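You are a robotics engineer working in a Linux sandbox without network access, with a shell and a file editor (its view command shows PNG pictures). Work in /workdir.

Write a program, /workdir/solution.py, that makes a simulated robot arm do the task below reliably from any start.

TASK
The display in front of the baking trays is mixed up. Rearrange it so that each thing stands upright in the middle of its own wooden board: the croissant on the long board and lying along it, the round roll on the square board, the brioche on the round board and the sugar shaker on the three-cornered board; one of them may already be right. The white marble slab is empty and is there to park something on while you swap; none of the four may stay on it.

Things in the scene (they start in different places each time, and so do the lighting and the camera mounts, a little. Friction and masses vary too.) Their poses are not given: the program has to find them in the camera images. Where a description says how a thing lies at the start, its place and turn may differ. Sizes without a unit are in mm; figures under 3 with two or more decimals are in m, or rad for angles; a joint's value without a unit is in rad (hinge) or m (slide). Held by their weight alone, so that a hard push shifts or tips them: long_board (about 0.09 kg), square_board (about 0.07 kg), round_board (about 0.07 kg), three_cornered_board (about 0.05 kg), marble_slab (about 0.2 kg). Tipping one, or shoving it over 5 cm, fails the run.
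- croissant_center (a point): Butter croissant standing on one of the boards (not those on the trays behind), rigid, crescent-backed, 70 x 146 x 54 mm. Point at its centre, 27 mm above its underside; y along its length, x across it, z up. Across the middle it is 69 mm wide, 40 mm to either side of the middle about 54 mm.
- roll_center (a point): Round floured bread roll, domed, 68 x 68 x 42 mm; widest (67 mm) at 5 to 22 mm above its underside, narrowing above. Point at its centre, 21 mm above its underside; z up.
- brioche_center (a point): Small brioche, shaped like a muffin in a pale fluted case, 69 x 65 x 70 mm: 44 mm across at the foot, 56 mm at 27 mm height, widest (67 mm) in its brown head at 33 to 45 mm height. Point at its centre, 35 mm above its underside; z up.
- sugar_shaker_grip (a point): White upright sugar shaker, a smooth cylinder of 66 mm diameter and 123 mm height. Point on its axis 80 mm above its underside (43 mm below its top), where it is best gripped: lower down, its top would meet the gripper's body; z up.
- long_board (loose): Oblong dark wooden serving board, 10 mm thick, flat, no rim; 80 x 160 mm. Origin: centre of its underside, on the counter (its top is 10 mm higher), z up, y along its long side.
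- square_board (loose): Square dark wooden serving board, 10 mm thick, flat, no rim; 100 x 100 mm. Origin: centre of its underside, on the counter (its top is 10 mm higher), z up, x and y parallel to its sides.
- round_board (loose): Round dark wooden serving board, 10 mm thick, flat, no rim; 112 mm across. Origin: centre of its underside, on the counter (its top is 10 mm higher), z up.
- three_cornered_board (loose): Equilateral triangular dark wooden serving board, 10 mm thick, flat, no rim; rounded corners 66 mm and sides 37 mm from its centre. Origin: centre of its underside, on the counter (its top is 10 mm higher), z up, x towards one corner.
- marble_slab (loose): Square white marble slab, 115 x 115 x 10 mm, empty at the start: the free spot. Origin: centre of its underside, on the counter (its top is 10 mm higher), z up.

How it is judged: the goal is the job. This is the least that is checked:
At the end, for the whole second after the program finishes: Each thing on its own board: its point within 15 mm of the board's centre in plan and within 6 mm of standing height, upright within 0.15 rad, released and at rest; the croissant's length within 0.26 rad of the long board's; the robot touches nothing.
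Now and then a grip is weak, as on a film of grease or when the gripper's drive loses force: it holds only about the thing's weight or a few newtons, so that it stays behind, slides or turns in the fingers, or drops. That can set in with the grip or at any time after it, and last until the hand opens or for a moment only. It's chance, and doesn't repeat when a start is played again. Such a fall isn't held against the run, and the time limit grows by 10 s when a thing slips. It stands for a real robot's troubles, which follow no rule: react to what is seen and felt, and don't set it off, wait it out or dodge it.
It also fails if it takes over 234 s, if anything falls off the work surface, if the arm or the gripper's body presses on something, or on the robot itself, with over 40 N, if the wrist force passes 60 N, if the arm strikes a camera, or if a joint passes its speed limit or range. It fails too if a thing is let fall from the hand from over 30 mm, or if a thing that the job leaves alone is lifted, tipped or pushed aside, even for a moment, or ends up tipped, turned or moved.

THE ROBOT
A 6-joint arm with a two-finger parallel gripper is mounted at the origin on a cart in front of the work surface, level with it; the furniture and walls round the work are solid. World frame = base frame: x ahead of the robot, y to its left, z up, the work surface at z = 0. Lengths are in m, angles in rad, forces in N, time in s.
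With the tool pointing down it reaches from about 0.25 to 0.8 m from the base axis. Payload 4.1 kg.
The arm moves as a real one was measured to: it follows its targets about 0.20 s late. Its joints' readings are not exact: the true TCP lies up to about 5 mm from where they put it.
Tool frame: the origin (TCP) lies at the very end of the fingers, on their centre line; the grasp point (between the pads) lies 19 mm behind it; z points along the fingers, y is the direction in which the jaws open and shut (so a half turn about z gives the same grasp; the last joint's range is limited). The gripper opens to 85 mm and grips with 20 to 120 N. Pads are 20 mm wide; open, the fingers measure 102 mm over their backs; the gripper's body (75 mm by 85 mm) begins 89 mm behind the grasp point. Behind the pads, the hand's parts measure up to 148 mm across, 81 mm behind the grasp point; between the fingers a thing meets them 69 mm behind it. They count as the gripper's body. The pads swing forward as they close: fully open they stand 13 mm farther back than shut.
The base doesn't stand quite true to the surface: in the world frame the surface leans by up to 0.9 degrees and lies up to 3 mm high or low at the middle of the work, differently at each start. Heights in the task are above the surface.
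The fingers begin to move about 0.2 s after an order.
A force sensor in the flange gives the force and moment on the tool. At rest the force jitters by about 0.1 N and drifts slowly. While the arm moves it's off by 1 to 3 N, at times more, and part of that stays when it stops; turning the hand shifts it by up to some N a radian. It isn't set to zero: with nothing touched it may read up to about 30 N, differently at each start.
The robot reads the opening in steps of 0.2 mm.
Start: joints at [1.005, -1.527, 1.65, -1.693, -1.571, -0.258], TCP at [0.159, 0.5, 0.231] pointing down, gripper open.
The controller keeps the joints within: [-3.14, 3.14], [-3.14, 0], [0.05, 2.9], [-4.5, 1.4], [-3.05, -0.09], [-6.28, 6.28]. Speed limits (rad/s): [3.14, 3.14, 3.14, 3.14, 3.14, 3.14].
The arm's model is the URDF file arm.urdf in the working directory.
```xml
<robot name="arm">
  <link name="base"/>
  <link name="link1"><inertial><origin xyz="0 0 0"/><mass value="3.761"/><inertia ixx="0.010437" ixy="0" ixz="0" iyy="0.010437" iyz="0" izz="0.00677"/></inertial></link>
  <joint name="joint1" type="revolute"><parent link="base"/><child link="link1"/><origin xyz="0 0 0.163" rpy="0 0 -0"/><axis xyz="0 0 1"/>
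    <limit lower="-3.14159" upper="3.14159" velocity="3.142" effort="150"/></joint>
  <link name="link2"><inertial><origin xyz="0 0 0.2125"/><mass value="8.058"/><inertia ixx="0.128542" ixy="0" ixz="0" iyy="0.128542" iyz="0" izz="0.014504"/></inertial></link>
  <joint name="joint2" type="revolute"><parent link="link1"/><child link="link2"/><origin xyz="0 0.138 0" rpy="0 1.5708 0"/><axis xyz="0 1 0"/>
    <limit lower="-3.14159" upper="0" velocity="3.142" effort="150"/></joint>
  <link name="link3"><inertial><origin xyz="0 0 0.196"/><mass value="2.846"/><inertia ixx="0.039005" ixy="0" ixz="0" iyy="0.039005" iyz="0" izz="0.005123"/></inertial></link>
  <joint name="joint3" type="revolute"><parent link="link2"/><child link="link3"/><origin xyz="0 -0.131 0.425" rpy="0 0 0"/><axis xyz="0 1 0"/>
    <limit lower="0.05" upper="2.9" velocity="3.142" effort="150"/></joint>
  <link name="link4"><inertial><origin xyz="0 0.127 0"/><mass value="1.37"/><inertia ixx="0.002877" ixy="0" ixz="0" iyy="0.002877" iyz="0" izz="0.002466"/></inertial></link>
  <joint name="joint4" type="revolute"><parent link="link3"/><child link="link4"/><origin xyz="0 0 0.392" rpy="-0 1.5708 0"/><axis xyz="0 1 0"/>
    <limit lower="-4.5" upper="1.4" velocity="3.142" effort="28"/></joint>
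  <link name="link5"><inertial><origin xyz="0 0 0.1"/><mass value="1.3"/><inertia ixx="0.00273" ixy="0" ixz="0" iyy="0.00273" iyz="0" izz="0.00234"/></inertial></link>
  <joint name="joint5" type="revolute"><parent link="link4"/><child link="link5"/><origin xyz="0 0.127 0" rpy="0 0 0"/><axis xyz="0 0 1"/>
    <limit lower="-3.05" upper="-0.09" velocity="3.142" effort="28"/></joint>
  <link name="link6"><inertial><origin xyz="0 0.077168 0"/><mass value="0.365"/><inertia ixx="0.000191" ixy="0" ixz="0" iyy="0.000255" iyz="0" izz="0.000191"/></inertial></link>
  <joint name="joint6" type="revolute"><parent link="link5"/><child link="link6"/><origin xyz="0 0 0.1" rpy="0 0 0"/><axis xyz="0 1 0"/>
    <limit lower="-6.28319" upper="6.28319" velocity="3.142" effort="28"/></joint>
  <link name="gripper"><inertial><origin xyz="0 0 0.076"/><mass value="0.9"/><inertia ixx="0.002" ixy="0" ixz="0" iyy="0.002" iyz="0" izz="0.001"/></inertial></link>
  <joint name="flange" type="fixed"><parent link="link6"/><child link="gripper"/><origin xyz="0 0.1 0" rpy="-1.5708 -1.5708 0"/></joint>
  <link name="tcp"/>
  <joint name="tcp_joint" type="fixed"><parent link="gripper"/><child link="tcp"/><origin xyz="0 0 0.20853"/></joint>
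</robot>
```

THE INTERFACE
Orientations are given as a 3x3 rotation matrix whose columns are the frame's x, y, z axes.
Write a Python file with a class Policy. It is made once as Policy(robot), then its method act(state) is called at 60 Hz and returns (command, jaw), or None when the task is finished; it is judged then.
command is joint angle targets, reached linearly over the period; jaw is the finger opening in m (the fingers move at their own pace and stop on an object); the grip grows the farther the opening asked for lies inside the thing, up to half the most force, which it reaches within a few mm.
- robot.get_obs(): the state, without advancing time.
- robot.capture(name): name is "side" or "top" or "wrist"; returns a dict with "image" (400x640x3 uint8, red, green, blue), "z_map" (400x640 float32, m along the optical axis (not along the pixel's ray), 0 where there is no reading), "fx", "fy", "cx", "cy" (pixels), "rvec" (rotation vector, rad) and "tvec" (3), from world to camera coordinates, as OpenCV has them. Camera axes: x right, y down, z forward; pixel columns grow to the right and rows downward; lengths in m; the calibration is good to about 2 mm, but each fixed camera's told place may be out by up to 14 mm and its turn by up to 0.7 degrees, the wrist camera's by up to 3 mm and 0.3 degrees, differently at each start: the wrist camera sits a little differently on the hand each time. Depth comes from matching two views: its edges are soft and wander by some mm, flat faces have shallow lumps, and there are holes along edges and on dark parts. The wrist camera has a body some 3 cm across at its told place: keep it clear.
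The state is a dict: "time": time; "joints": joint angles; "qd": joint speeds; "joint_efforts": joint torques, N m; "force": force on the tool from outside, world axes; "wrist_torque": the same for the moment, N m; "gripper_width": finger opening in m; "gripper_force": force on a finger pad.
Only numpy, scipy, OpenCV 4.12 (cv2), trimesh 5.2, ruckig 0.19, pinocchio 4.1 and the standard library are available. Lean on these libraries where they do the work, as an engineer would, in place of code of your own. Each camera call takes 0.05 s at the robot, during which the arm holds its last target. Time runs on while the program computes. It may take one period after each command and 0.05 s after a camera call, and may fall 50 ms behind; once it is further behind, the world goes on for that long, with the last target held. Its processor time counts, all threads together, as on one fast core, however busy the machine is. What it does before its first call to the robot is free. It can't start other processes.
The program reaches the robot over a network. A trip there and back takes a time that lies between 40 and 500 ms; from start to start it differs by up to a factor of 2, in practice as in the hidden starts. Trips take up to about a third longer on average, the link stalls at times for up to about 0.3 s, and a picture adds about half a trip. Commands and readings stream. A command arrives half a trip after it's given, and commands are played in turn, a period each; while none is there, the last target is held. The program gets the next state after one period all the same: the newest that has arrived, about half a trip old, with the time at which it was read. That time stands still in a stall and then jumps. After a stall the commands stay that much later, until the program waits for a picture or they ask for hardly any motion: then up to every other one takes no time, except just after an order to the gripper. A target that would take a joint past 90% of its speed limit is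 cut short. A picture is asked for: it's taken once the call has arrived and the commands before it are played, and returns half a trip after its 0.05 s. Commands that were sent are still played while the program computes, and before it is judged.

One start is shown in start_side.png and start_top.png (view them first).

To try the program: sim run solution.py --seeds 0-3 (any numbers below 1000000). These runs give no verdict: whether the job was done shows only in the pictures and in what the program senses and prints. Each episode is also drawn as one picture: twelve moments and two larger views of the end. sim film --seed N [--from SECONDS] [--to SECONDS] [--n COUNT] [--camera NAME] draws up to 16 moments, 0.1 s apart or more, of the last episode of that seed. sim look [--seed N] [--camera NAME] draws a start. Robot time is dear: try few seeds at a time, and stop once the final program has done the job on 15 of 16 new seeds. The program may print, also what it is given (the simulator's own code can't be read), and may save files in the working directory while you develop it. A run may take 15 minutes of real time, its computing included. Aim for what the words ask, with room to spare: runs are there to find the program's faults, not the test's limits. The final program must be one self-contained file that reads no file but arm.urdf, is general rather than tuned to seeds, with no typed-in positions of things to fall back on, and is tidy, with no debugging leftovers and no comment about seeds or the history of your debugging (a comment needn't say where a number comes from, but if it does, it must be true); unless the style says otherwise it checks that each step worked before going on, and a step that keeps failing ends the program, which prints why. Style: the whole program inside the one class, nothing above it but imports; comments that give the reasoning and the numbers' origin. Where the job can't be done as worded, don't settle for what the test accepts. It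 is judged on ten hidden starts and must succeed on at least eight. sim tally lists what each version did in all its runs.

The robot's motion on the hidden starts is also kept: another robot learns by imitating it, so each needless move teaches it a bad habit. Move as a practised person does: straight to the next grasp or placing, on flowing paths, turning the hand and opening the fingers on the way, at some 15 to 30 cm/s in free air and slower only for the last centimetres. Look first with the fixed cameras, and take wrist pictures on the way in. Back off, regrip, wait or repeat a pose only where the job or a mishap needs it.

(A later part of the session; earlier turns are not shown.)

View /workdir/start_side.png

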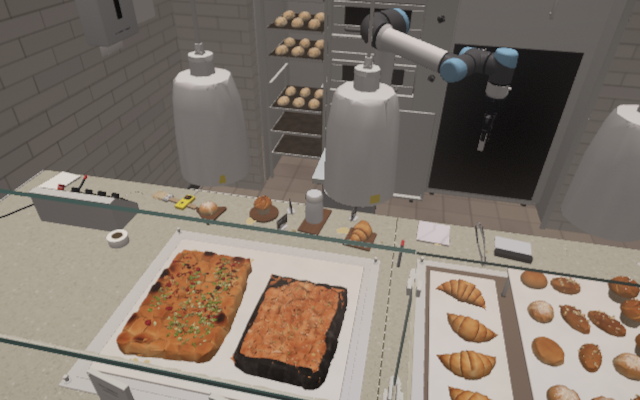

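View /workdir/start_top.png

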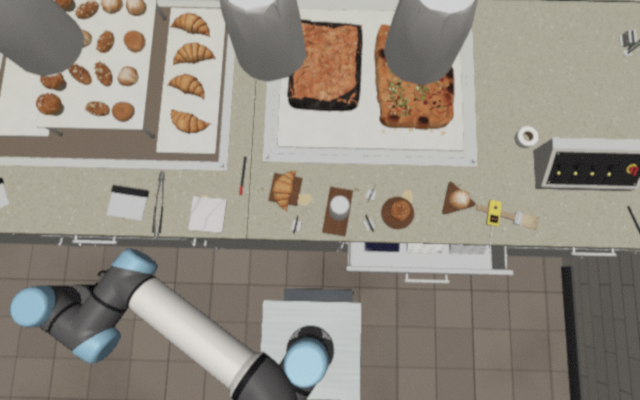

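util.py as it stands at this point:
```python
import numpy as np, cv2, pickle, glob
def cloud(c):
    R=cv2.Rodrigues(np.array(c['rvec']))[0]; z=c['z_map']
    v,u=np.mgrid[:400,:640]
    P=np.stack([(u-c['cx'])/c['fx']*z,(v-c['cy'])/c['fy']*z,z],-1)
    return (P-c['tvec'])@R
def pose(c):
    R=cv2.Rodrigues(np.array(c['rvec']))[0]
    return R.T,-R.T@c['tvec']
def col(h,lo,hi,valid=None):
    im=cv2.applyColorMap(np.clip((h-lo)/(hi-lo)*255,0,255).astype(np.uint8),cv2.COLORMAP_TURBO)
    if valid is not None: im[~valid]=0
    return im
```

```bash
cd /workdir; cat > solution.py <<'E'
import itertools
from types import SimpleNamespace

import cv2
import numpy as np
import pinocchio as pin
from scipy import ndimage
from scipy.optimize import linear_sum_assignment
from scipy.spatial import cKDTree


class Policy:
    """Sorts four things onto their own boards, parking one on the slab to free the first board.

    The top camera gives the layout. A wrist picture on the way in to each grasp gives the thing's
    exact place, and one just before each set-down shows how it sits in the fingers. The next move
    is always chosen from where the things were last seen, so a mishap needs no plan of its own.

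    Lengths are in m. Things, boards and goals are kept in levelled coordinates: world x and y, and
    height above the counter. A hand pose is (x, y, z, yaw, pitch): pointing down, turned about the
    vertical, then tilted about the axis along which the jaws open.
    """

    # Origin of a thing: centre of its underside. "grip" is the height on it of the hand's grasp
    # point. Around 67 mm the pads stand some 8 mm back, so these put them on the widest part and
    # leave the fingertips about 10 mm above the board.
    THINGS = {
        "croissant": dict(home="long board", height=0.054, width=0.069, grip=0.023),
        "roll": dict(home="square board", height=0.042, width=0.067, grip=0.021),
        "brioche": dict(home="round board", height=0.070, width=0.067, grip=0.032),
        "shaker": dict(home="three-cornered board", height=0.123, width=0.066, grip=0.078),
    }
    # Shapes in mm, from the task's figures, filled in from wrist-camera depth. Round things are
    # (height, radius); the croissant is (distance along it, flat side, bowed side, height).
    PROFILES = {
        "roll": [(0, 29), (5, 33.5), (16, 33.5), (22, 32), (31, 27), (38, 19), (42, 9)],
        "brioche": [(0, 22), (27, 28), (33, 33), (45, 33.5), (55, 29), (63, 20), (70, 5)],
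        "shaker": [(0, 33), (45, 32.5), (85, 30), (105, 31), (113, 29), (119, 25), (123, 5)],
    }
    CROISSANT = [(0, -35, 35, 54), (20, -34, 32, 52), (40, -33, 21, 46), (55, -33, 3, 39),
                 (66, -33, -16, 32), (73, -33, -28, 24)]
    # Outlines as (corners, distance of the sides from the centre); the long board is a rectangle.
    BOARDS = {"long board": (2, 0.040), "square board": (4, 0.050), "round board": (0, 0.056),
              "three-cornered board": (3, 0.037), "slab": (4, 0.0575)}
    THICKNESS = 0.010
    # The strip of counter between its front edge and the trays, with room for camera error.
    STRIP = np.array([[0.34, -0.60], [0.67, 0.56]])
    SIGN_HEIGHT = 0.046     # the price signs, tallest of the clutter, measured by the wrist camera

    OPEN = 0.085
    GRASP_POINT = 0.019     # behind the TCP
    SQUEEZE = 0.010         # asked for inside the thing; no more, so a lost one is not squirted out
    PERIOD = 1 / 60
    SPEED = 0.27            # m/s in free air
    TURN_RADIUS = 0.18      # counts a turn as a length: 1.5 rad/s at full speed
    BLEND = 23              # periods of smoothing: rounds a corner by under 10 mm at full speed
    MARGIN = 0.020          # kept above whatever the hand passes over
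    GAP = 0.001             # left under a thing at release: the arm is too stiff to press it down
    CENTRED = 0.010         # two thirds of the 15 mm allowed
    ALIGNED = 0.17          # two thirds of the 0.26 rad allowed
    TRIES = 4               # failures with one thing before giving up
    VOXEL = 0.002           # of the things' distance fields
    CELL = 0.002            # of the plan views in which boards are matched

    class Failure(Exception):
        """The job cannot go on; the message says why."""

    def __init__(self, robot):
        cv2.setNumThreads(1)
        self.robot = robot
        self.model = pin.buildModelFromUrdf("arm.urdf")
        self.data = self.model.createData()
        self.tcp = self.model.getFrameId("tcp")
        self.things = [self.make_thing(name) for name in self.THINGS]
        self.boards = {name: self.make_board(name) for name in self.BOARDS}
        self.clutter = np.empty((0, 3))
        self.counter = np.zeros(3)      # z = a x + b y + c, from the latest wrist picture
        self.top_shift = np.zeros(2)    # what the top camera's told place is out by
        self.registered = False
        self.jaw = self.OPEN
        self.script = self.run()

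    def act(self, state):
        self.state = state
        try:
            return next(self.script, None)
        except self.Failure as why:
            print(f"Stopped: {why}")
            return None

    def say(self, text):
        print(f"{self.state['time']:5.1f} s  {text}")

    # ------------------------------------------------------------------ the job

    def run(self):
        self.q = np.array(self.state["joints"])
        tool = self.forward(self.q)
        self.pose = np.r_[tool.translation, np.arctan2(tool.rotation[1, 0], tool.rotation[0, 0]), 0]
        # With the arm at rest, a wrist picture tells where that camera sits on the hand.
        self.hand_eye = self.camera_pose(self.robot.capture("wrist")).inverse() * tool
        self.survey(self.look("top"))
        while True:
            waiting = [t for t in self.things if not t.done]
            if waiting:
                yield from self.move_thing(self.choose(waiting))
            elif any(not t.checked for t in self.things):
                thing = min((t for t in self.things if not t.checked), key=self.distance_to)
                yield from self.visit(thing)
            else:
                self.say("all four stand on their own boards")
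                return

    def choose(self, waiting):
        """The nearest thing whose board is free, or else the one to park."""
        ready = [t for t in waiting if self.is_free(t.home, t)]
        if ready:
            return min(ready, key=self.distance_to)
        # The croissant would overhang the slab, and every ring of swaps has a round thing in it.
        slab = self.boards["slab"]
        return min((t for t in waiting if t.round), key=lambda t: self.distance_to(t)
                   + np.linalg.norm(t.pose.translation[:2] - slab.xy)
                   + np.linalg.norm(t.home.xy - slab.xy), default=waiting[0])

    def destination(self, thing):
        for board in (thing.home, self.boards["slab"]):
            if self.is_free(board, thing):
                return board
        raise self.Failure(f"there is no free place for the {thing.name}")

    def is_free(self, board, thing):
        """Whether the thing would fit on the board without touching another."""
        others = self.points_of_others(thing)[:, :2]
        if not thing.round:
            others = (others - board.xy) @ pin.utils.rotate("z", board.yaw)[:2, :2]
            return not np.any(np.all(np.abs(others) < (0.038, 0.076), axis=1))
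        return np.linalg.norm(others - board.xy, axis=1).min() > 0.040

    def move_thing(self, thing):
        view = yield from self.visit(thing)
        if thing.done:
            return
        board = self.destination(thing)
        self.say(f"{thing.name} to the {board.name}")
        trouble = yield from self.pick(thing, view)
        if not trouble:
            trouble = yield from self.place(thing, board)
        if trouble:
            yield from self.recover(thing, trouble)

    def visit(self, thing):
        """Go above a thing, hand ready to take it, and see exactly how it stands."""
        for _ in range(3):
            goal = self.grasp_pose(thing)
            # Until a wrist picture has tied the top camera to the arm, stay above everything.
            goal[2] = max(thing.top + 0.04, 0.11 if self.registered else 0.17)
            goal[4] = 0
            yield from self.follow(self.route(goal))
            view = self.look("wrist")
            if not self.registered:
                self.register(view, thing)
            seen = self.measure(view, thing)
            self.check_placed(view)
            if not seen:
                self.search(view, thing)
            if self.distance_to(thing) < 0.06:
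                self.note_clutter(view, thing)
                return view
        raise self.Failure(f"the {thing.name} does not stay where it was seen")

    def check_placed(self, view):
        """Look at what was set down since the last picture, from the top if it is out of view."""
        top = None
        for thing in self.things:
            if thing.checked or self.measure(view, thing):
                continue
            top = top or self.look("top")
            self.measure(top, thing)

    def pick(self, thing, view):
        """Take the thing; returns what went wrong, if anything."""
        goal = self.grasp_pose(thing)
        self.grasp = self.tool_pose(goal).inverse() * thing.pose
        # Line up while the fingertips are still above the thing and the signs.
        above = goal.copy()
        above[2] = max(thing.top, self.SIGN_HEIGHT) + 0.012
        trouble = yield from self.follow([above, goal], 0.07, self.force_watch(15))
        if trouble:
            return "the fingers met something on the way down"
        self.jaw = thing.width - self.SQUEEZE
        yield from self.wait(lambda: self.state["gripper_force"] > 20, 1.5)
        yield from self.wait(lambda: False, 0.05)
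        self.held_width = self.state["gripper_width"]
        if self.held_width < self.jaw + 0.002 or self.held_width > thing.width + 0.010:
            return f"the fingers stopped at {self.held_width * 1000:.0f} mm"
        return None

    def place(self, thing, board):
        """Carry the thing to a board and set it down; returns what went wrong, if anything."""
        yaw = self.placing_yaw(thing, board)
        goal = self.placing_pose(thing, board, yaw)
        hover = goal + (0, 0, 0.028, 0, 0)
        if (yield from self.follow(self.route(hover, thing), watch=self.dropped)):
            return "it slipped out of the fingers"

        view = self.look("wrist")
        if board.seen_from > 0.1:
            self.locate_board(view, board, keep=True)
        slipped = self.measure_in_hand(view, thing)
        if slipped is None:
            return "it is no longer in the fingers"
        goal = self.placing_pose(thing, board, yaw)
        touched = self.force_watch(6)
        yield from self.follow([goal], 0.012 if slipped else 0.03, touched)
        lost = self.dropped()
        thing.pose = self.tool_pose(self.levelled(self.pose)) * self.grasp
        yield from self.release()
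        if lost:
            return "it slipped out as it was set down"
        self.set_pose(thing, thing.pose)
        thing.done, thing.checked = board is thing.home, False
        thing.placed += 1
        if thing.placed > self.TRIES + 1:
            raise self.Failure(f"the {thing.name} does not stay as it is set down")
        return None

    def release(self):
        self.jaw = self.OPEN
        clear = min(self.state["gripper_width"] + 0.004, self.OPEN - 0.002)
        if not (yield from self.wait(lambda: self.state["gripper_width"] > clear, 3.0)):
            raise self.Failure("the gripper does not open")

    def recover(self, thing, trouble):
        """Open the hand, rise to where the counter can be seen, and find the thing again."""
        self.say(f"{thing.name}: {trouble}")
        thing.failures += 1
        yield from self.release()
        if thing.failures >= self.TRIES:
            raise self.Failure(f"the {thing.name} failed {thing.failures} times, last: {trouble}")
        goal = self.levelled(self.pose)
        goal[2] = max(goal[2], 0.17)
        yield from self.follow([goal])
        self.search(self.look("wrist"), thing)

    def dropped(self):
        return self.state["gripper_width"] < self.jaw + 0.0015

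    def force_watch(self, limit):
        """A test for a push on the hand, against the sensor's reading as it is now."""
        rest = np.array(self.state["force"])
        return lambda: np.linalg.norm(self.state["force"] - rest) > limit

    # ------------------------------------------------------------------ grasps and placings

    def grasp_pose(self, thing):
        point = thing.pose.act(np.array([0, 0, thing.grip]))
        if thing.round:
            yaws = np.radians(np.arange(-90, 91, 7.5))
        else:
            yaws = [self.wrap(self.yaw_of(thing.pose), np.pi)]
        poses = [np.r_[point - (0, 0, self.GRASP_POINT), yaw, 0] for yaw in yaws]
        return self.roomiest(poses, thing)

    def placing_yaw(self, thing, board):
        if thing.round:
            yaws = np.radians(np.arange(-90, 91, 7.5))
            return self.roomiest([self.placing_pose(thing, board, y) for y in yaws], thing)[3]
        held = self.yaw_of(self.tool_pose(np.zeros(5)) * self.grasp)
        return self.wrap(board.yaw - held, np.pi)

    def placing_pose(self, thing, board, yaw):
        """The hand pose that stands the thing, held as it is, in the middle of the board."""
        axis = self.grasp.rotation[:, 2]
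        pitch = np.arctan2(axis[0], -axis[2])
        pose = np.array([0, 0, 0, yaw, pitch if abs(pitch) > 0.08 else 0])
        held = self.tool_pose(pose) * self.grasp
        pose[:2] = board.xy - held.translation[:2]
        pose[2] = self.THICKNESS + self.GAP - self.transform(held, thing.points)[:, 2].min()
        return pose

    def roomiest(self, poses, thing):
        """Of several hand poses, the one that needs least turning and has room around it.

        Jaws along the row are mildly preferred: the wrist camera's wide side then covers it.
        """
        obstacles = np.vstack([self.clutter, self.points_of_others(thing)])
        obstacles = obstacles[np.linalg.norm(obstacles[:, :2] - poses[0][:2], axis=1) < 0.16]
        return min(poses, key=lambda p: abs(p[3] - self.pose[3]) + 1.2 * abs(p[3])
                   + 400 * max(0, 0.015 - self.clearance(p, obstacles)))

    def clearance(self, pose, points):
        """Least distance from the open hand to the points: fingers, linkage and body as boxes."""
        if not len(points):
            return np.inf
        x, y, z = np.abs(local := self.transform(self.tool_pose(pose).inverse(), points)).T
        back = -local[:, 2]
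        half_y = np.interp(back, (0.045, 0.085), (0.052, 0.075))
        half_x = np.interp(back, (0.045, 0.080, 0.088), (0.012, 0.020, 0.040))
        outside = np.stack([x - half_x, y - half_y, 0.004 - back])
        return (np.linalg.norm(np.maximum(outside, 0), axis=0)
                + np.minimum(outside.max(axis=0), 0)).min()

    def points_of_others(self, thing):
        return np.vstack([t.cloud for t in self.things if t is not thing])

    def distance_to(self, thing):
        return np.linalg.norm(thing.pose.translation[:2] - self.pose[:2])

    # ------------------------------------------------------------------ motion

    def route(self, goal, held=None):
        """Waypoints to the goal: straight in plan, and in height a string pulled taut over what
        stands between. Carrying no higher than that keeps any fall short."""
        start = self.levelled(self.pose)
        length = np.linalg.norm(goal[:2] - start[:2])
        if length < 0.03 and np.abs(goal[3:] - start[3:]).max() < 0.5:
            return [np.r_[start[:2], max(start[2], goal[2]), start[3:]], goal]
        share = np.linspace(0, 1, 40)
        poses = start + share[:, None] * (goal - start)
        hang = 0.0
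        if held:
            hang = max(0, start[2] - self.transform(self.tool_pose(start) * self.grasp,
                                                    held.points)[:, 2].min())
        # 90 mm takes in the hand's widest part (74 mm) and a held croissant's tips (81 mm).
        points = self.points_of_others(held)
        near = np.linalg.norm(poses[:, None, :2] - points[None, ::4, :2], axis=2) < 0.09
        floor = np.where(near, points[::4, 2], 0).max(axis=1)
        poses[:, 2] = np.maximum(floor, self.SIGN_HEIGHT) + self.MARGIN + hang
        poses[[0, -1], 2] = np.maximum(poses[[0, -1], 2], (start[2], goal[2]))
        corners = [0]
        while corners[-1] < len(share) - 1:
            i = corners[-1]
            slopes = (poses[i + 1:, 2] - poses[i, 2]) / (share[i + 1:] - share[i])
            corners.append(len(share) - 1 - int(np.argmax(slopes[::-1])))
        return list(poses[corners]) + ([goal] if held else [])

    def follow(self, waypoints, last_speed=None, watch=None):
        """Run through levelled waypoints without stopping at them; True if the watch broke it off.

        The corner points are timed at constant speed, easing to last_speed for the last 10 mm,
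        and then smoothed in time, which rounds the corners and softens the start and the stop.
        """
        points = np.array([self.pose] + [self.levelled(w, -1) for w in waypoints])
        steps = np.diff(points, axis=0)
        lengths = np.maximum(np.linalg.norm(steps[:, :3], axis=1),
                             self.TURN_RADIUS * np.linalg.norm(steps[:, 3:], axis=1))
        along = np.r_[0, np.cumsum(lengths)]
        if along[-1] < 0.002:
            return False
        samples = [0.0]
        while samples[-1] < along[-1]:
            left = max(along[-1] - samples[-1] - 0.010, 0)
            speed = min(self.SPEED, last_speed * (1 + left / 0.008)) if last_speed else self.SPEED
            samples.append(samples[-1] + speed * self.PERIOD)
        raw = np.array([np.interp(samples, along, column) for column in points.T]).T
        raw = np.pad(raw, ((self.BLEND - 1, self.BLEND - 3), (0, 0)), mode="edge")
        window = np.hanning(self.BLEND + 2)[1:-1] / (0.5 * (self.BLEND + 1))
        broken, i = False, 1
        while i + self.BLEND <= len(raw):
            if watch and not broken and watch():
                broken = True
                if last_speed:
                    yield from self.give_way()
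                    break
                raw = np.pad(raw[:i + self.BLEND], ((0, self.BLEND - 3), (0, 0)), mode="edge")
            yield self.command(window @ raw[i:i + self.BLEND])
            i += 1
        return broken

    def give_way(self):
        """After a touch, return to where it was felt: the commands had run on past that place."""
        start = self.pose.copy()
        felt = np.r_[self.forward(self.state["joints"]).translation, start[3:]]
        count = max(4, int(np.linalg.norm(felt - start) / (self.SPEED * self.PERIOD)))
        for share in np.arange(1, count + 1) / count:
            yield self.command(start + share * (felt - start))

    def wait(self, condition, timeout):
        """Hold still until the condition is met (True) or the time is up (False)."""
        end = self.state["time"] + timeout
        while not condition():
            if self.state["time"] > end:
                return False
            yield self.q.copy(), self.jaw
        return True

    def command(self, pose):
        self.q = self.inverse(pose, self.q, 2)
        self.pose = pose
        return self.q.copy(), self.jaw

    def inverse(self, pose, q, iterations):
        target = self.tool_pose(pose)
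        for _ in range(iterations):
            error = pin.log6(self.forward(q).actInv(target)).vector
            jacobian = pin.computeFrameJacobian(self.model, self.data, q, self.tcp)
            q = q + np.linalg.solve(jacobian.T @ jacobian + 1e-6 * np.eye(6), jacobian.T @ error)
        return q

    def forward(self, q):
        pin.framesForwardKinematics(self.model, self.data, np.asarray(q, float))
        return self.data.oMf[self.tcp].copy()

    def levelled(self, pose, sign=1):
        """A hand pose with its height counted from the counter; sign -1 turns it back."""
        pose = np.array(pose, float)
        pose[2] -= sign * (self.counter[:2] @ pose[:2] + self.counter[2])
        return pose

    @staticmethod
    def tool_pose(pose):
        down = np.diag([1.0, -1.0, -1.0])
        return pin.SE3(pin.utils.rotate("z", pose[3]) @ down @ pin.utils.rotate("y", pose[4]),
                       np.array(pose[:3], float))

    @staticmethod
    def transform(pose, points):
        return points @ pose.rotation.T + pose.translation

    @staticmethod
    def yaw_of(pose):
        """Turn about the vertical, taken from the y axis, which is the croissant's length."""
        return np.arctan2(-pose.rotation[0, 1], pose.rotation[1, 1])

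    @staticmethod
    def wrap(angle, period):
        return (angle + period / 2) % period - period / 2

    # ------------------------------------------------------------------ pictures

    @staticmethod
    def camera_pose(picture):
        rotation = cv2.Rodrigues(np.asarray(picture["rvec"], float))[0]
        return pin.SE3(rotation, np.asarray(picture["tvec"], float)).inverse()

    def look(self, camera):
        """Take a picture and turn it into levelled points, one for each pixel."""
        picture = self.robot.capture(camera)
        wrist = camera == "wrist"
        pose = self.camera_pose(picture)
        if not wrist:
            pose.translation = pose.translation + np.r_[self.top_shift, 0]
        depth = picture["z_map"]
        rows, columns = depth.shape
        across = ((np.arange(columns) - picture["cx"]) / picture["fx"]).astype(np.float32)
        down = ((np.arange(rows) - picture["cy"]) / picture["fy"]).astype(np.float32)
        local = cv2.merge([across * depth, down[:, None] * depth, depth])
        points = cv2.transform(local, pose.homogeneous[:3])
        valid = depth > 0
        hand = np.zeros_like(valid)
        if wrist:
            x, y, z = cv2.split(cv2.transform(local, self.hand_eye.inverse().homogeneous[:3]))
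            between = np.abs(y) < self.state["gripper_width"] / 2 - 0.004
            hand = valid & (((z < 0) & (np.abs(x) < 0.025) & (np.abs(y) < 0.085) & ~between)
                            | (z < -0.084))
            hand = self.grow(hand, 5)
        inside = valid & ~hand & (cv2.inRange(points, (*self.STRIP[0], -0.05),
                                              (*self.STRIP[1], 0.35)) > 0)
        # Depth noise as measured on the counter: 1 mm at the wrist, lumps of 3 mm from the top.
        noise = 0.001 if wrist else 0.003
        step = 5 if wrist else 2
        sample = np.s_[::step, ::step]
        plane, on_counter = self.fit_counter(points[sample][inside[sample]], noise)
        points[..., 2] -= points[..., 0] * plane[0] + points[..., 1] * plane[1] + plane[2]
        if wrist:
            self.counter = plane
        return SimpleNamespace(
            picture=picture, pose=pose, wrist=wrist, noise=noise, plane=plane, points=points,
            valid=valid, hand=hand, inside=inside,
            raised=points[inside & (points[..., 2] > self.THICKNESS + 0.003 + 5 * noise)],
            counter_colour=np.median(picture["image"][sample][inside[sample]][on_counter], axis=0))

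    def fit_counter(self, points, noise):
        """The plane under everything: points above the fit are cut off ever closer to it."""
        design = np.c_[points[:, :2], np.ones(len(points))]
        keep = (points[:, 2] < 0.05) & (points[:, 0] < self.STRIP[1, 0] - 0.05)
        for band in (5, 3, 2, 2, 1.5, 1.5):
            if keep.sum() < 100:
                raise self.Failure("the counter is not in view")
            plane = np.linalg.lstsq(design[keep], points[keep, 2], rcond=None)[0]
            height = points[:, 2] - design @ plane
            keep = (height < band * noise) & (height > -3 * band * noise)
        return plane, keep

    @staticmethod
    def grow(mask, pixels):
        return cv2.dilate(mask.astype(np.uint8), np.ones((2 * pixels + 1,) * 2, np.uint8)) > 0

    def project(self, view, points):
        """Pixel column, row and depth of levelled points."""
        world = points.copy()
        world[:, 2] += points[:, :2] @ view.plane[:2] + view.plane[2]
        x, y, z = self.transform(view.pose.inverse(), world).T
        picture = view.picture
        return x / z * picture["fx"] + picture["cx"], y / z * picture["fy"] + picture["cy"], z

    def survey(self, view):
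        """The layout from the top: each large lump is a thing, with a board under it."""
        lumps = self.lumps(view.raised)[:6]
        if len(lumps) < len(self.things):
            raise self.Failure(f"only {len(lumps)} things are to be seen on the counter")
        fits = [[self.fit_lump(view, t, lump, self.standing(t)) for lump in lumps]
                for t in self.things]
        _, order = linear_sum_assignment([[-score for _, score in row] for row in fits])
        for thing, row, index in zip(self.things, fits, order):
            self.set_pose(thing, row[index][0])

        wooden = [t.home for t in self.things]
        plans = [self.plan_view(view, wooden[0], t.pose.translation[:2], 0.135)
                 for t in self.things]
        fits = [[self.match(plan, board, board.turns) for plan in plans] for board in wooden]
        _, order = linear_sum_assignment([[-score for *_, score in row] for row in fits])
        for board, row, index in zip(wooden, fits, order):
            board.xy, board.yaw, board.score = row[index]
        slab = self.boards["slab"]
        plan = self.plan_view(view, slab, self.STRIP.mean(axis=0),
                              np.ptp(self.STRIP, axis=0) / 2 + 0.03)
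        slab.xy, slab.yaw, slab.score = self.match(plan, slab, slab.turns)
        for board in self.boards.values():
            if board.score < 0.4:
                raise self.Failure(f"the {board.name} is not to be seen")
        for thing in self.things:
            thing.done = self.is_home(thing, thing.pose, thing.home.xy, thing.home.yaw)
            thing.checked = not thing.done
            self.say(f"the {thing.name} stands on the {self.board_under(thing).name}")

    def register(self, view, thing):
        """Shift the top camera's layout to where the wrist camera sees the first board."""
        board = self.board_under(thing)
        found = self.locate_board(view, board, reach=0.045)
        if not found:
            raise self.Failure(f"the wrist camera does not find the {board.name}")
        self.top_shift = found[0] - board.xy
        for other in self.boards.values():
            other.xy = other.xy + self.top_shift
        for other in self.things:
            self.set_pose(other, self.shifted(other.pose, self.top_shift))
        self.registered = True

    def measure(self, view, thing):
        """Find a thing where it is believed to be, and judge it against its board in the same
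        picture, so that the camera's own error drops out. False if it is not seen there."""
        board = self.board_under(thing)
        found = board and self.locate_board(view, board, keep=True)
        if board and not found and self.distance_to(thing) > 0.06:
            return False
        shift = found[0] - board.xy if found else np.zeros(2)
        guess = self.shifted(thing.pose, shift)
        pose = self.fit(thing, self.near(thing, guess, view.raised, 0.02), guess, view.noise, 30)
        agreement, visible = self.agreement(view, thing, pose)
        if visible < 0.5 or agreement < 0.75:
            return False
        self.set_pose(thing, self.shifted(pose, -shift))
        was_done, thing.checked = thing.done, True
        thing.done = board is thing.home and self.is_home(
            thing, pose, *(found or (board.xy, board.yaw)))
        if was_done:
            offset = np.linalg.norm(thing.pose.translation[:2] - thing.home.xy)
            self.say(f"the {thing.name} is {offset * 1000:.0f} mm from its board's centre")
        return True

    def is_home(self, thing, pose, xy, yaw):
        return (np.linalg.norm(pose.translation[:2] - xy) < self.CENTRED
                and pose.rotation[2, 2] > np.cos(0.15)
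                and (thing.round or abs(self.wrap(self.yaw_of(pose) - yaw, np.pi)) < self.ALIGNED))

    def board_under(self, thing):
        def offset(board):
            return np.linalg.norm(board.xy - thing.pose.translation[:2])
        board = min(self.boards.values(), key=offset)
        return board if offset(board) < 0.06 else None

    def measure_in_hand(self, view, thing):
        """Update how the thing sits in the fingers: True if it has slipped, None if it is gone."""
        tool = view.pose * self.hand_eye
        tool.translation = self.levelled(tool.translation)
        guess = tool * self.grasp
        pose = self.fit(thing, self.near(thing, guess, view.raised, 0.015), guess, view.noise, 30)
        agreement, visible = self.agreement(view, thing, pose)
        moved = np.linalg.norm(pose.translation - guess.translation)
        if agreement < 0.75:
            return None
        self.grasp = tool.inverse() * pose
        return moved > 0.006

    def search(self, view, thing):
        """Find a thing that is not where it was believed to be, whichever way up it lies."""
        for camera in ("wrist", "top"):
            view = view if camera == "wrist" else self.look(camera)
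            points = view.raised
            for other in self.things:
                if other is not thing:
                    points = points[self.distances(other, other.pose, points) > 0.012]
            fits = [self.fit_lump(view, thing, lump, self.standing(thing))
                    for lump in self.lumps(points)[:2]]
            pose, score = max(fits, key=lambda fit: fit[1], default=(None, 0))
            if score > 0.6:
                self.set_pose(thing, pose)
                thing.done, thing.checked = False, True
                return
        raise self.Failure(f"the {thing.name} is not to be found on the counter")

    def note_clutter(self, view, thing):
        """Keep what stands around this thing, to steer the fingers clear of it here."""
        centre = thing.pose.translation[:2]
        mask = view.inside & (view.points[..., 2] > self.THICKNESS + 0.004)
        mask &= cv2.inRange(view.points, (*(centre - 0.12), 0), (*(centre + 0.12), 1)) > 0
        # Soft depth edges smear each thing over the pixels around it, so those go with it.
        taken = np.zeros(mask.shape, np.uint8)
        for other in self.things:
            column, row, _ = self.project(view, other.cloud)
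            cv2.fillConvexPoly(taken, cv2.convexHull(np.c_[column, row].astype(np.int32)), 1)
        fresh = view.points[mask & ~self.grow(taken, 7)][::3]
        elsewhere = np.abs(self.clutter[:, :2] - centre).max(axis=1) > 0.06
        self.clutter = np.vstack([self.clutter[elsewhere], fresh[fresh[:, 2] < 0.06]])

    # ------------------------------------------------------------------ fitting things

    def make_thing(self, name):
        """A thing's record, with its shape as a signed distance field and as surface points."""
        thing = SimpleNamespace(name=name, **self.THINGS[name], round=name in self.PROFILES,
                                done=False, checked=True, failures=0, placed=0)
        thing.corner = np.array([-0.071, -0.111, -0.035])
        x, y, z = np.meshgrid(*(1000 * np.arange(low, high, self.VOXEL) for low, high in
                                zip(thing.corner, (0.072, 0.112, thing.height + 0.036))),
                              indexing="ij")
        if thing.round:
            heights, radii = np.transpose(self.PROFILES[name])
            solid = np.hypot(x, y) < np.interp(z, heights, radii, left=0, right=0)
        else:
            along, *sections = np.transpose(self.CROISSANT)
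            flat, bowed, top = (np.interp(np.abs(y), along, s) for s in sections)
            solid = (np.abs(y) < along[-1]) & (np.abs((2 * x - flat - bowed) / (bowed - flat)) ** 2.3
                                               + np.abs(2 * z / top - 1) ** 2.3 < 1)
        field = np.where(solid, 0.5 - ndimage.distance_transform_edt(solid),
                         ndimage.distance_transform_edt(~solid) - 0.5)
        thing.field = ndimage.gaussian_filter(field * self.VOXEL, 0.7)
        thing.slopes = np.gradient(thing.field, self.VOXEL)
        shell = np.abs(thing.field) < 0.6 * self.VOXEL
        chosen = np.random.default_rng(0).permutation(shell.sum())[:600]
        normals = np.stack([slope[shell][chosen] for slope in thing.slopes], axis=1)
        thing.normals = normals / np.linalg.norm(normals, axis=1, keepdims=True)
        thing.points = (np.argwhere(shell)[chosen] * self.VOXEL + thing.corner
                        - thing.normals * thing.field[shell][chosen, None])
        return thing

    def set_pose(self, thing, pose):
        thing.pose = pose
        thing.cloud = self.transform(pose, thing.points)
        thing.top = thing.cloud[:, 2].max()

    @staticmethod
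    def shifted(pose, xy):
        return pin.SE3(pose.rotation, pose.translation + np.r_[xy, 0])

    def distances(self, thing, pose, points):
        index = (self.transform(pose.inverse(), points) - thing.corner).T / self.VOXEL
        return ndimage.map_coordinates(thing.field, index, order=1, mode="nearest")

    def near(self, thing, pose, points, reach):
        points = points[np.abs(points[:, :2] - pose.translation[:2]).max(axis=1) < 0.15]
        points = points[::max(1, len(points) // 3000)]
        return points[self.distances(thing, pose, points) < reach]

    def lumps(self, points):
        """Groups of points that cover a thing's worth of counter, largest first. The opening
        wipes out the thin signs and the stray points along depth edges."""
        size = 0.005
        points = points[points[:, 2] < 0.16]
        cells = tuple(((points[:, :2] - self.STRIP[0]) / size).astype(int).T)
        grid = np.zeros((np.ptp(self.STRIP, axis=0) / size + 2).astype(int), np.uint8)
        grid[cells] = 1
        grid = cv2.morphologyEx(grid, cv2.MORPH_CLOSE, np.ones((2, 2), np.uint8))
        grid = cv2.morphologyEx(grid, cv2.MORPH_OPEN, np.ones((5, 5), np.uint8))
        count, labels, stats, _ = cv2.connectedComponentsWithStats(grid)
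        areas = stats[:, cv2.CC_STAT_AREA] * size ** 2
        return [points[labels[cells] == i] for i in sorted(range(1, count), key=lambda i: -areas[i])
                if areas[i] > 0.0012]

    @staticmethod
    def standing(thing):
        """Turns to try for an upright thing, relative to its lump's long axis along y."""
        return [pin.utils.rotate("z", yaw) for yaw in ((0,) if thing.round else (0, np.pi))]

    def fit_lump(self, view, thing, lump, turns, stiffness=30):
        """The best pose of a thing in a lump, and a score: 1 if each explains all of the other."""
        lump = lump[::max(1, len(lump) // 200)]
        centre = lump[:, :2].mean(axis=0)
        length = np.linalg.svd(lump[:, :2] - centre, full_matrices=False)[2][0]
        best = None, -1
        for turn in turns:
            rotation = pin.utils.rotate("z", np.arctan2(-length[0], length[1])) @ turn
            shape = thing.points @ rotation.T
            guess = pin.SE3(rotation, np.r_[centre - shape[:, :2].mean(axis=0),
                                            self.THICKNESS - shape[:, 2].min()])
            pose = self.fit(thing, lump, guess, view.noise, stiffness)
            explained = np.exp(-(self.distances(thing, pose, lump) / (0.003 + 2 * view.noise)) ** 2)
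            # A thing rests on the counter or on a board: it neither floats nor sinks in.
            lowest = self.transform(pose, thing.points)[:, 2].min()
            resting = np.exp(-(max(abs(lowest - 0.005) - 0.005 - 2 * view.noise, 0) / 0.008) ** 2)
            score = explained.mean() * self.agreement(view, thing, pose)[0] * resting
            if score > best[1]:
                best = pose, score
        return best

    def fit(self, thing, points, pose, noise, stiffness):
        """Robust Gauss-Newton fit of a thing's surface to points. A dome looks much the same when
        tilted, so a spring of the given stiffness holds the tilt to that of the first guess."""
        if len(points) < 30:
            return pose
        points = points[::max(1, len(points) // 300)].astype(float)
        first_axis = pose.rotation[:, 2].copy()
        for scale in np.geomspace(0.010, 0.001 + noise, 8):
            local = self.transform(pose.inverse(), points)
            index = (local - thing.corner).T / self.VOXEL
            distance, *slope = (ndimage.map_coordinates(f, index, order=1, mode="nearest")
                                for f in (thing.field, *thing.slopes))
            slope = np.transpose(slope)
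            jacobian = np.hstack([slope, np.cross(local, slope)])
            weighted = jacobian.T / (1 + (distance / scale) ** 2) ** 2 / len(points)
            spring = stiffness * 1e-4
            hessian = weighted @ jacobian + np.diag([1e-3] * 3 + [spring + 1e-6] * 2
                                                    + [1 if thing.round else 1e-6])
            back = np.cross((0, 0, 1), pose.rotation.T @ first_axis)
            step = np.linalg.solve(hessian, weighted @ distance + np.r_[0, 0, 0, spring * back])
            pose = pose * pin.exp6(step)
        return pose

    def agreement(self, view, thing, pose):
        """Of the surface that would face the camera: the share that the depth confirms, rather
        than sees through, and the share that can be judged at all."""
        points = self.transform(pose, thing.points)
        rays = view.pose.translation - points
        facing = np.sum(thing.normals @ pose.rotation.T * rays, axis=1) > 0.45 * np.linalg.norm(
            rays, axis=1)
        column, row, depth = self.project(view, points[facing])
        pixels = np.rint([row, column])
        seen = ndimage.map_coordinates(view.picture["z_map"], pixels, order=0)
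        tolerance = 0.004 + 3 * view.noise
        judged = (seen > 0) & (seen > depth - tolerance)
        confirmed = judged & (seen < depth + tolerance)
        return confirmed.sum() / max(judged.sum(), 1), judged.mean()

    # ------------------------------------------------------------------ fitting boards

    def make_board(self, name):
        """A board's record, with the turns that differ under its symmetry, 6 degrees apart."""
        corners, _ = self.BOARDS[name]
        turns = np.radians(np.arange(-180 / corners, 180 / corners, 6)) if corners else np.zeros(1)
        board = SimpleNamespace(name=name, turns=turns, seen_from=np.inf, templates={})
        for thing in self.things:
            if thing.home == name:
                thing.home = board
        return board

    def template(self, board, yaw):
        """+1 in a 14 mm band inside the board's outline, -1 in a 10 mm band outside it."""
        corners, apothem = self.BOARDS[board.name]
        half = int((0.101 if corners == 2 else 0.093 if corners == 4 else 0.078) / self.CELL)
        x, y = np.mgrid[-half:half + 1, -half:half + 1].astype(np.float32) * self.CELL
        x, y = x * np.cos(yaw) + y * np.sin(yaw), y * np.cos(yaw) - x * np.sin(yaw)
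        if corners == 0:
            outside = np.hypot(x, y) - apothem
        elif corners == 3:
            sides = np.maximum(-x, 0.5 * x + 0.866 * np.abs(y)) - apothem
            outside = np.maximum(sides, np.hypot(x, y) - 0.066)
        else:
            outside = np.maximum(np.abs(x), np.abs(y) - (0.040 if corners == 2 else 0)) - apothem
        return np.interp(outside, (-0.020, -0.014, -0.001, 0.001, 0.008, 0.011),
                         (0.5, 1, 1, -1, -1, 0)).astype(np.float32)

    def plan_view(self, view, board, centre, half):
        """The picture laid flat around a place: +1 where it shows the board's material, -1 where
        it shows something else, 0 where the counter is hidden. Laid at half the board's thickness,
        a side face seen at a slant widens the outline equally both ways."""
        corner = centre - half
        shape = (2 * np.broadcast_to(half, 2) / self.CELL).astype(int)
        cells = np.array([(0, 0), (shape[0], 0), (0, shape[1]), shape])
        column, row, _ = self.project(view, np.c_[corner + cells * self.CELL,
                                                  np.full(4, self.THICKNESS / 2)])
        warp = cv2.getPerspectiveTransform(np.float32(np.c_[column, row]),
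                                           np.float32(cells[:, ::-1]))
        size = int(shape[1]), int(shape[0])
        if not hasattr(view, "clear"):
            tall = view.valid & (view.points[..., 2] > self.THICKNESS + 0.002 + 5 * view.noise)
            view.clear = np.uint8(~self.grow(tall, 3 if view.wrist else 1) & ~view.hand)
        clear = cv2.warpPerspective(view.clear, warp, size, flags=cv2.INTER_NEAREST)
        colour = cv2.warpPerspective(view.picture["image"], warp, size) / view.counter_colour
        red, green, blue = colour.transpose(2, 0, 1)
        # Measured against the counter's colour: the slab has 1.2 times its blue or more; the wood
        # has about 0.4 of its green and, unlike the signs, the pen and the floor, is reddish.
        if board.name == "slab":
            material = (blue - 1.11) / 0.06
        else:
            material = np.minimum((0.72 - green) / 0.15, (red / (green + 0.01) - 1.05) / 0.1)
        return SimpleNamespace(corner=corner, map=np.float32(np.clip(material, -1, 1) * clear))

    def match(self, plan, board, turns):
        """Place, turn and score (1 if all that is seen agrees) of a board in a plan view."""
        templates = [self.template(board, yaw) for yaw in turns]
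        sums = np.array([cv2.matchTemplate(plan.map, t, cv2.TM_CCORR) for t in templates])
        turn, row, column = np.unravel_index(sums.argmax(), sums.shape)
        size = len(templates[turn])
        possible = np.abs(plan.map[row:row + size, column:column + size] * templates[turn]).sum()
        whole = np.abs(templates[turn]).sum()
        # The centre of the peak is finer than the grid, and right also where an edge is hidden.
        peak = np.argwhere(sums > sums.max() - 0.03 * whole)
        peak = peak[np.abs(peak - (turn, row, column)).max(axis=1) < 6]
        centre = np.average(peak, axis=0, weights=sums[tuple(peak.T)] - sums.max() + 0.03 * whole)
        return (plan.corner + (centre[1:] + size // 2) * self.CELL,
                np.interp(centre[0], np.arange(len(turns)), turns),
                sums.max() / max(possible, 0.4 * whole))

    def locate_board(self, view, board, reach=0.02, keep=False):
        """Place and turn of a board in this picture, or None. The arm's readings are out by
        amounts that change along the row, so only a view from close above is kept."""
        turns = board.yaw + np.radians(np.arange(-9, 10, 3) if len(board.turns) > 1 else [0])
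        xy, yaw, score = self.match(self.plan_view(view, board, board.xy, 0.103 + reach),
                                    board, turns)
        if score < 0.65:
            return None
        distance = np.linalg.norm(board.xy - self.pose[:2])
        if keep and view.wrist and distance < max(board.seen_from, 0.06):
            board.xy, board.yaw, board.seen_from = xy, yaw, distance
        return xy, yaw
E
cat > t1.py <<'E'
from util import *
import time, solution, io, contextlib, sys
np.set_printoptions(precision=3,suppress=True,linewidth=170)
class Rb:
    def capture(s,n): return s.p[n]
r=Rb();ims=[]
P=solution.Policy(r);P.state={'time':0}
for f in sorted(glob.glob('data/[tpq]_*')):
    r.p=pickle.load(open(f,'rb'));t=time.process_time();v=P.look('top')
    try:
      with contextlib.redirect_stdout(io.StringIO()): P.survey(v)
    except Exception as e: print('EXC',e);continue
    t=time.process_time()-t
    L=P.lumps(v.raised)
    print('%.2f'%t,len(L),np.array([b.score for b in P.boards.values()]),np.array([P.fit_lump(v,t,min(L,key=lambda l:np.linalg.norm(l[:,:2].mean(0)-t.pose.translation[:2])),P.standing(t))[1] for t in P.things]),[(P.board_under(t).name[:3],round(1e3*np.linalg.norm(P.board_under(t).xy-t.pose.translation[:2]))) for t in P.things],np.array([t.pose.translation[2] for t in P.things]))
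    im=cv2.resize(r.p['top']['image'][...,::-1],None,fx=2,fy=2,interpolation=cv2.INTER_CUBIC)
    for b in P.boards.values():
        T=P.template(b,b.yaw);c=np.vstack(cv2.findContours(np.uint8(T>0),0,1)[0])[:,0,::-1];pts=np.c_[b.xy+(c-len(T)//2)*P.CELL,np.full(len(c),.005)]
        u,w,_=P.project(v,pts);cv2.polylines(im,[np.int32(np.c_[u,w]*2+1)],True,(255,0,0))
    for t,c in zip(P.things,((0,0,255),(0,255,0),(255,0,255),(0,255,255))):
        u,w,_=P.project(v,t.cloud);cv2.polylines(im,[cv2.convexHull(np.int32(np.c_[u,w]*2+1))],True,c)
    ims.append(im[320:490,280:1020])
cv2.imwrite('a.png',np.vstack([np.hstack(ims[i:i+2]) for i in range(0,len(ims)-1,2)]))
E
OMP_NUM_THREADS=1 python3 t1.py
```

View /workdir/a.png

```text
EXC Python argument types in
    None.rotate(str, numpy.float32)
did not match C++ signature:
    rotate(std::__cxx11::basic_string<char, std::char_traits<char>, std::allocator<char> > axis, double angle)
EXC Python argument types in
    None.rotate(str, numpy.float32)
did not match C++ signature:
    rotate(std::__cxx11::basic_string<char, std::char_traits<char>, std::allocator<char> > axis, double angle)
EXC Python argument types in
    None.rotate(str, numpy.float32)
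did not match C++ signature:
    rotate(std::__cxx11::basic_string<char, std::char_traits<char>, std::allocator<char> > axis, double angle)
EXC Python argument types in
    None.rotate(str, numpy.float32)
did not match C++ signature:
    rotate(std::__cxx11::basic_string<char, std::char_traits<char>, std::allocator<char> > axis, double angle)
EXC Python argument types in
    None.rotate(str, numpy.float32)
did not match C++ signature:
    rotate(std::__cxx11::basic_string<char, std::char_traits<char>, std::allocator<char> > axis, double angle)
EXC Python argument types in
    None.rotate(str, numpy.float32)
did not match C++ signature:
    rotate(std::__cxx11::basic_string<char, std::char_traits<char>, std::allocator<char> > axis, double angle)
EXC Python argument types in
    None.rotate(str, numpy.float32)
did not match C++ signature:
    rotate(std::__cxx11::basic_string<char, std::char_traits<char>, std::allocator<char> > axis, double angle)
EXC Python argument types in
    None.rotate(str, numpy.float32)
did not match C++ signature:
    rotate(std::__cxx11::basic_string<char, std::char_traits<char>, std::allocator<char> > axis, double angle)
EXC Python argument types in
    None.rotate(str, numpy.float32)
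did not match C++ signature:
    rotate(std::__cxx11::basic_string<char, std::char_traits<char>, std::allocator<char> > axis, double angle)
EXC Python argument types in
    None.rotate(str, numpy.float32)
did not match C++ signature:
    rotate(std::__cxx11::basic_string<char, std::char_traits<char>, std::allocator<char> > axis, double angle)
EXC Python argument types in
    None.rotate(str, numpy.float32)
did not match C++ signature:
    rotate(std::__cxx11::basic_string<char, std::char_traits<char>, std::allocator<char> > axis, double angle)
EXC Python argument types in
    None.rotate(str, numpy.float32)
did not match C++ signature:
    rotate(std::__cxx11::basic_string<char, std::char_traits<char>, std::allocator<char> > axis, double angle)
EXC Python argument types in
    None.rotate(str, numpy.float32)
did not match C++ signature:
    rotate(std::__cxx11::basic_string<char, std::char_traits<char>, std::allocator<char> > axis, double angle)
EXC Python argument types in
    None.rotate(str, numpy.float32)
did not match C++ signature:
    rotate(std::__cxx11::basic_string<char, std::char_traits<char>, std::allocator<char> > axis, double angle)
EXC Python argument types in
    None.rotate(str, numpy.float32)
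did not match C++ signature:
    rotate(std::__cxx11::basic_string<char, std::char_traits<char>, std::allocator<char> > axis, double angle)
EXC Python argument types in
    None.rotate(str, numpy.float32)
did not match C++ signature:
    rotate(std::__cxx11::basic_string<char, std::char_traits<char>, std::allocator<char> > axis, double angle)
EXC Python argument types in
    None.rotate(str, numpy.float32)
did not match C++ signature:
    rotate(std::__cxx11::basic_string<char, std::char_traits<char>, std::allocator<char> > axis, double angle)
EXC Python argument types in
    None.rotate(str, numpy.float32)
did not match C++ signature:
    rotate(std::__cxx11::basic_string<char, std::char_traits<char>, std::allocator<char> > axis, double angle)
EXC Python argument types in
    None.rotate(str, numpy.float32)
did not match C++ signature:
    rotate(std::__cxx11::basic_string<char, std::char_traits<char>, std::allocator<char> > axis, double angle)
EXC Python argument types in
    None.rotate(str, numpy.float32)
did not match C++ signature:
    rotate(std::__cxx11::basic_string<char, std::char_traits<char>, std::allocator<char> > axis, double angle)
EXC Python argument types in
    None.rotate(str, numpy.float32)
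did not match C++ signature:
    rotate(std::__cxx11::basic_string<char, std::char_traits<char>, std::allocator<char> > axis, double angle)
EXC Python argument types in
    None.rotate(str, numpy.float32)
did not match C++ signature:
    rotate(std::__cxx11::basic_string<char, std::char_traits<char>, std::allocator<char> > axis, double angle)
EXC Python argument types in
    None.rotate(str, numpy.float32)
did not match C++ signature:
    rotate(std::__cxx11::basic_string<char, std::char_traits<char>, std::allocator<char> > axis, double angle)
EXC Python argument types in
    None.rotate(str, numpy.float32)
did not match C++ signature:
    rotate(std::__cxx11::basic_string<char, std::char_traits<char>, std::allocator<char> > axis, double angle)
EXC Python argument types in
    None.rotate(str, numpy.float32)
did not match C++ signature:
    rotate(std::__cxx11::basic_string<char, std::char_traits<char>, std::allocator<char> > axis, double angle)
EXC Python argument types in
    None.rotate(str, numpy.float32)
did not match C++ signature:
    rotate(std::__cxx11::basic_string<char, std::char_traits<char>, std::allocator<char> > axis, double angle)
Traceback (most recent call last):
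  File "/workdir/t1.py", line 23, in <module>
    cv2.imwrite('a.png',np.vstack([np.hstack(ims[i:i+2]) for i in range(0,len(ims)-1,2)]))
                        ~~~~~~~~~^^^^^^^^^^^^^^^^^^^^^^^^^^^^^^^^^^^^^^^^^^^^^^^^^^^^^^^^
ValueError: need at least one array to concatenate
```

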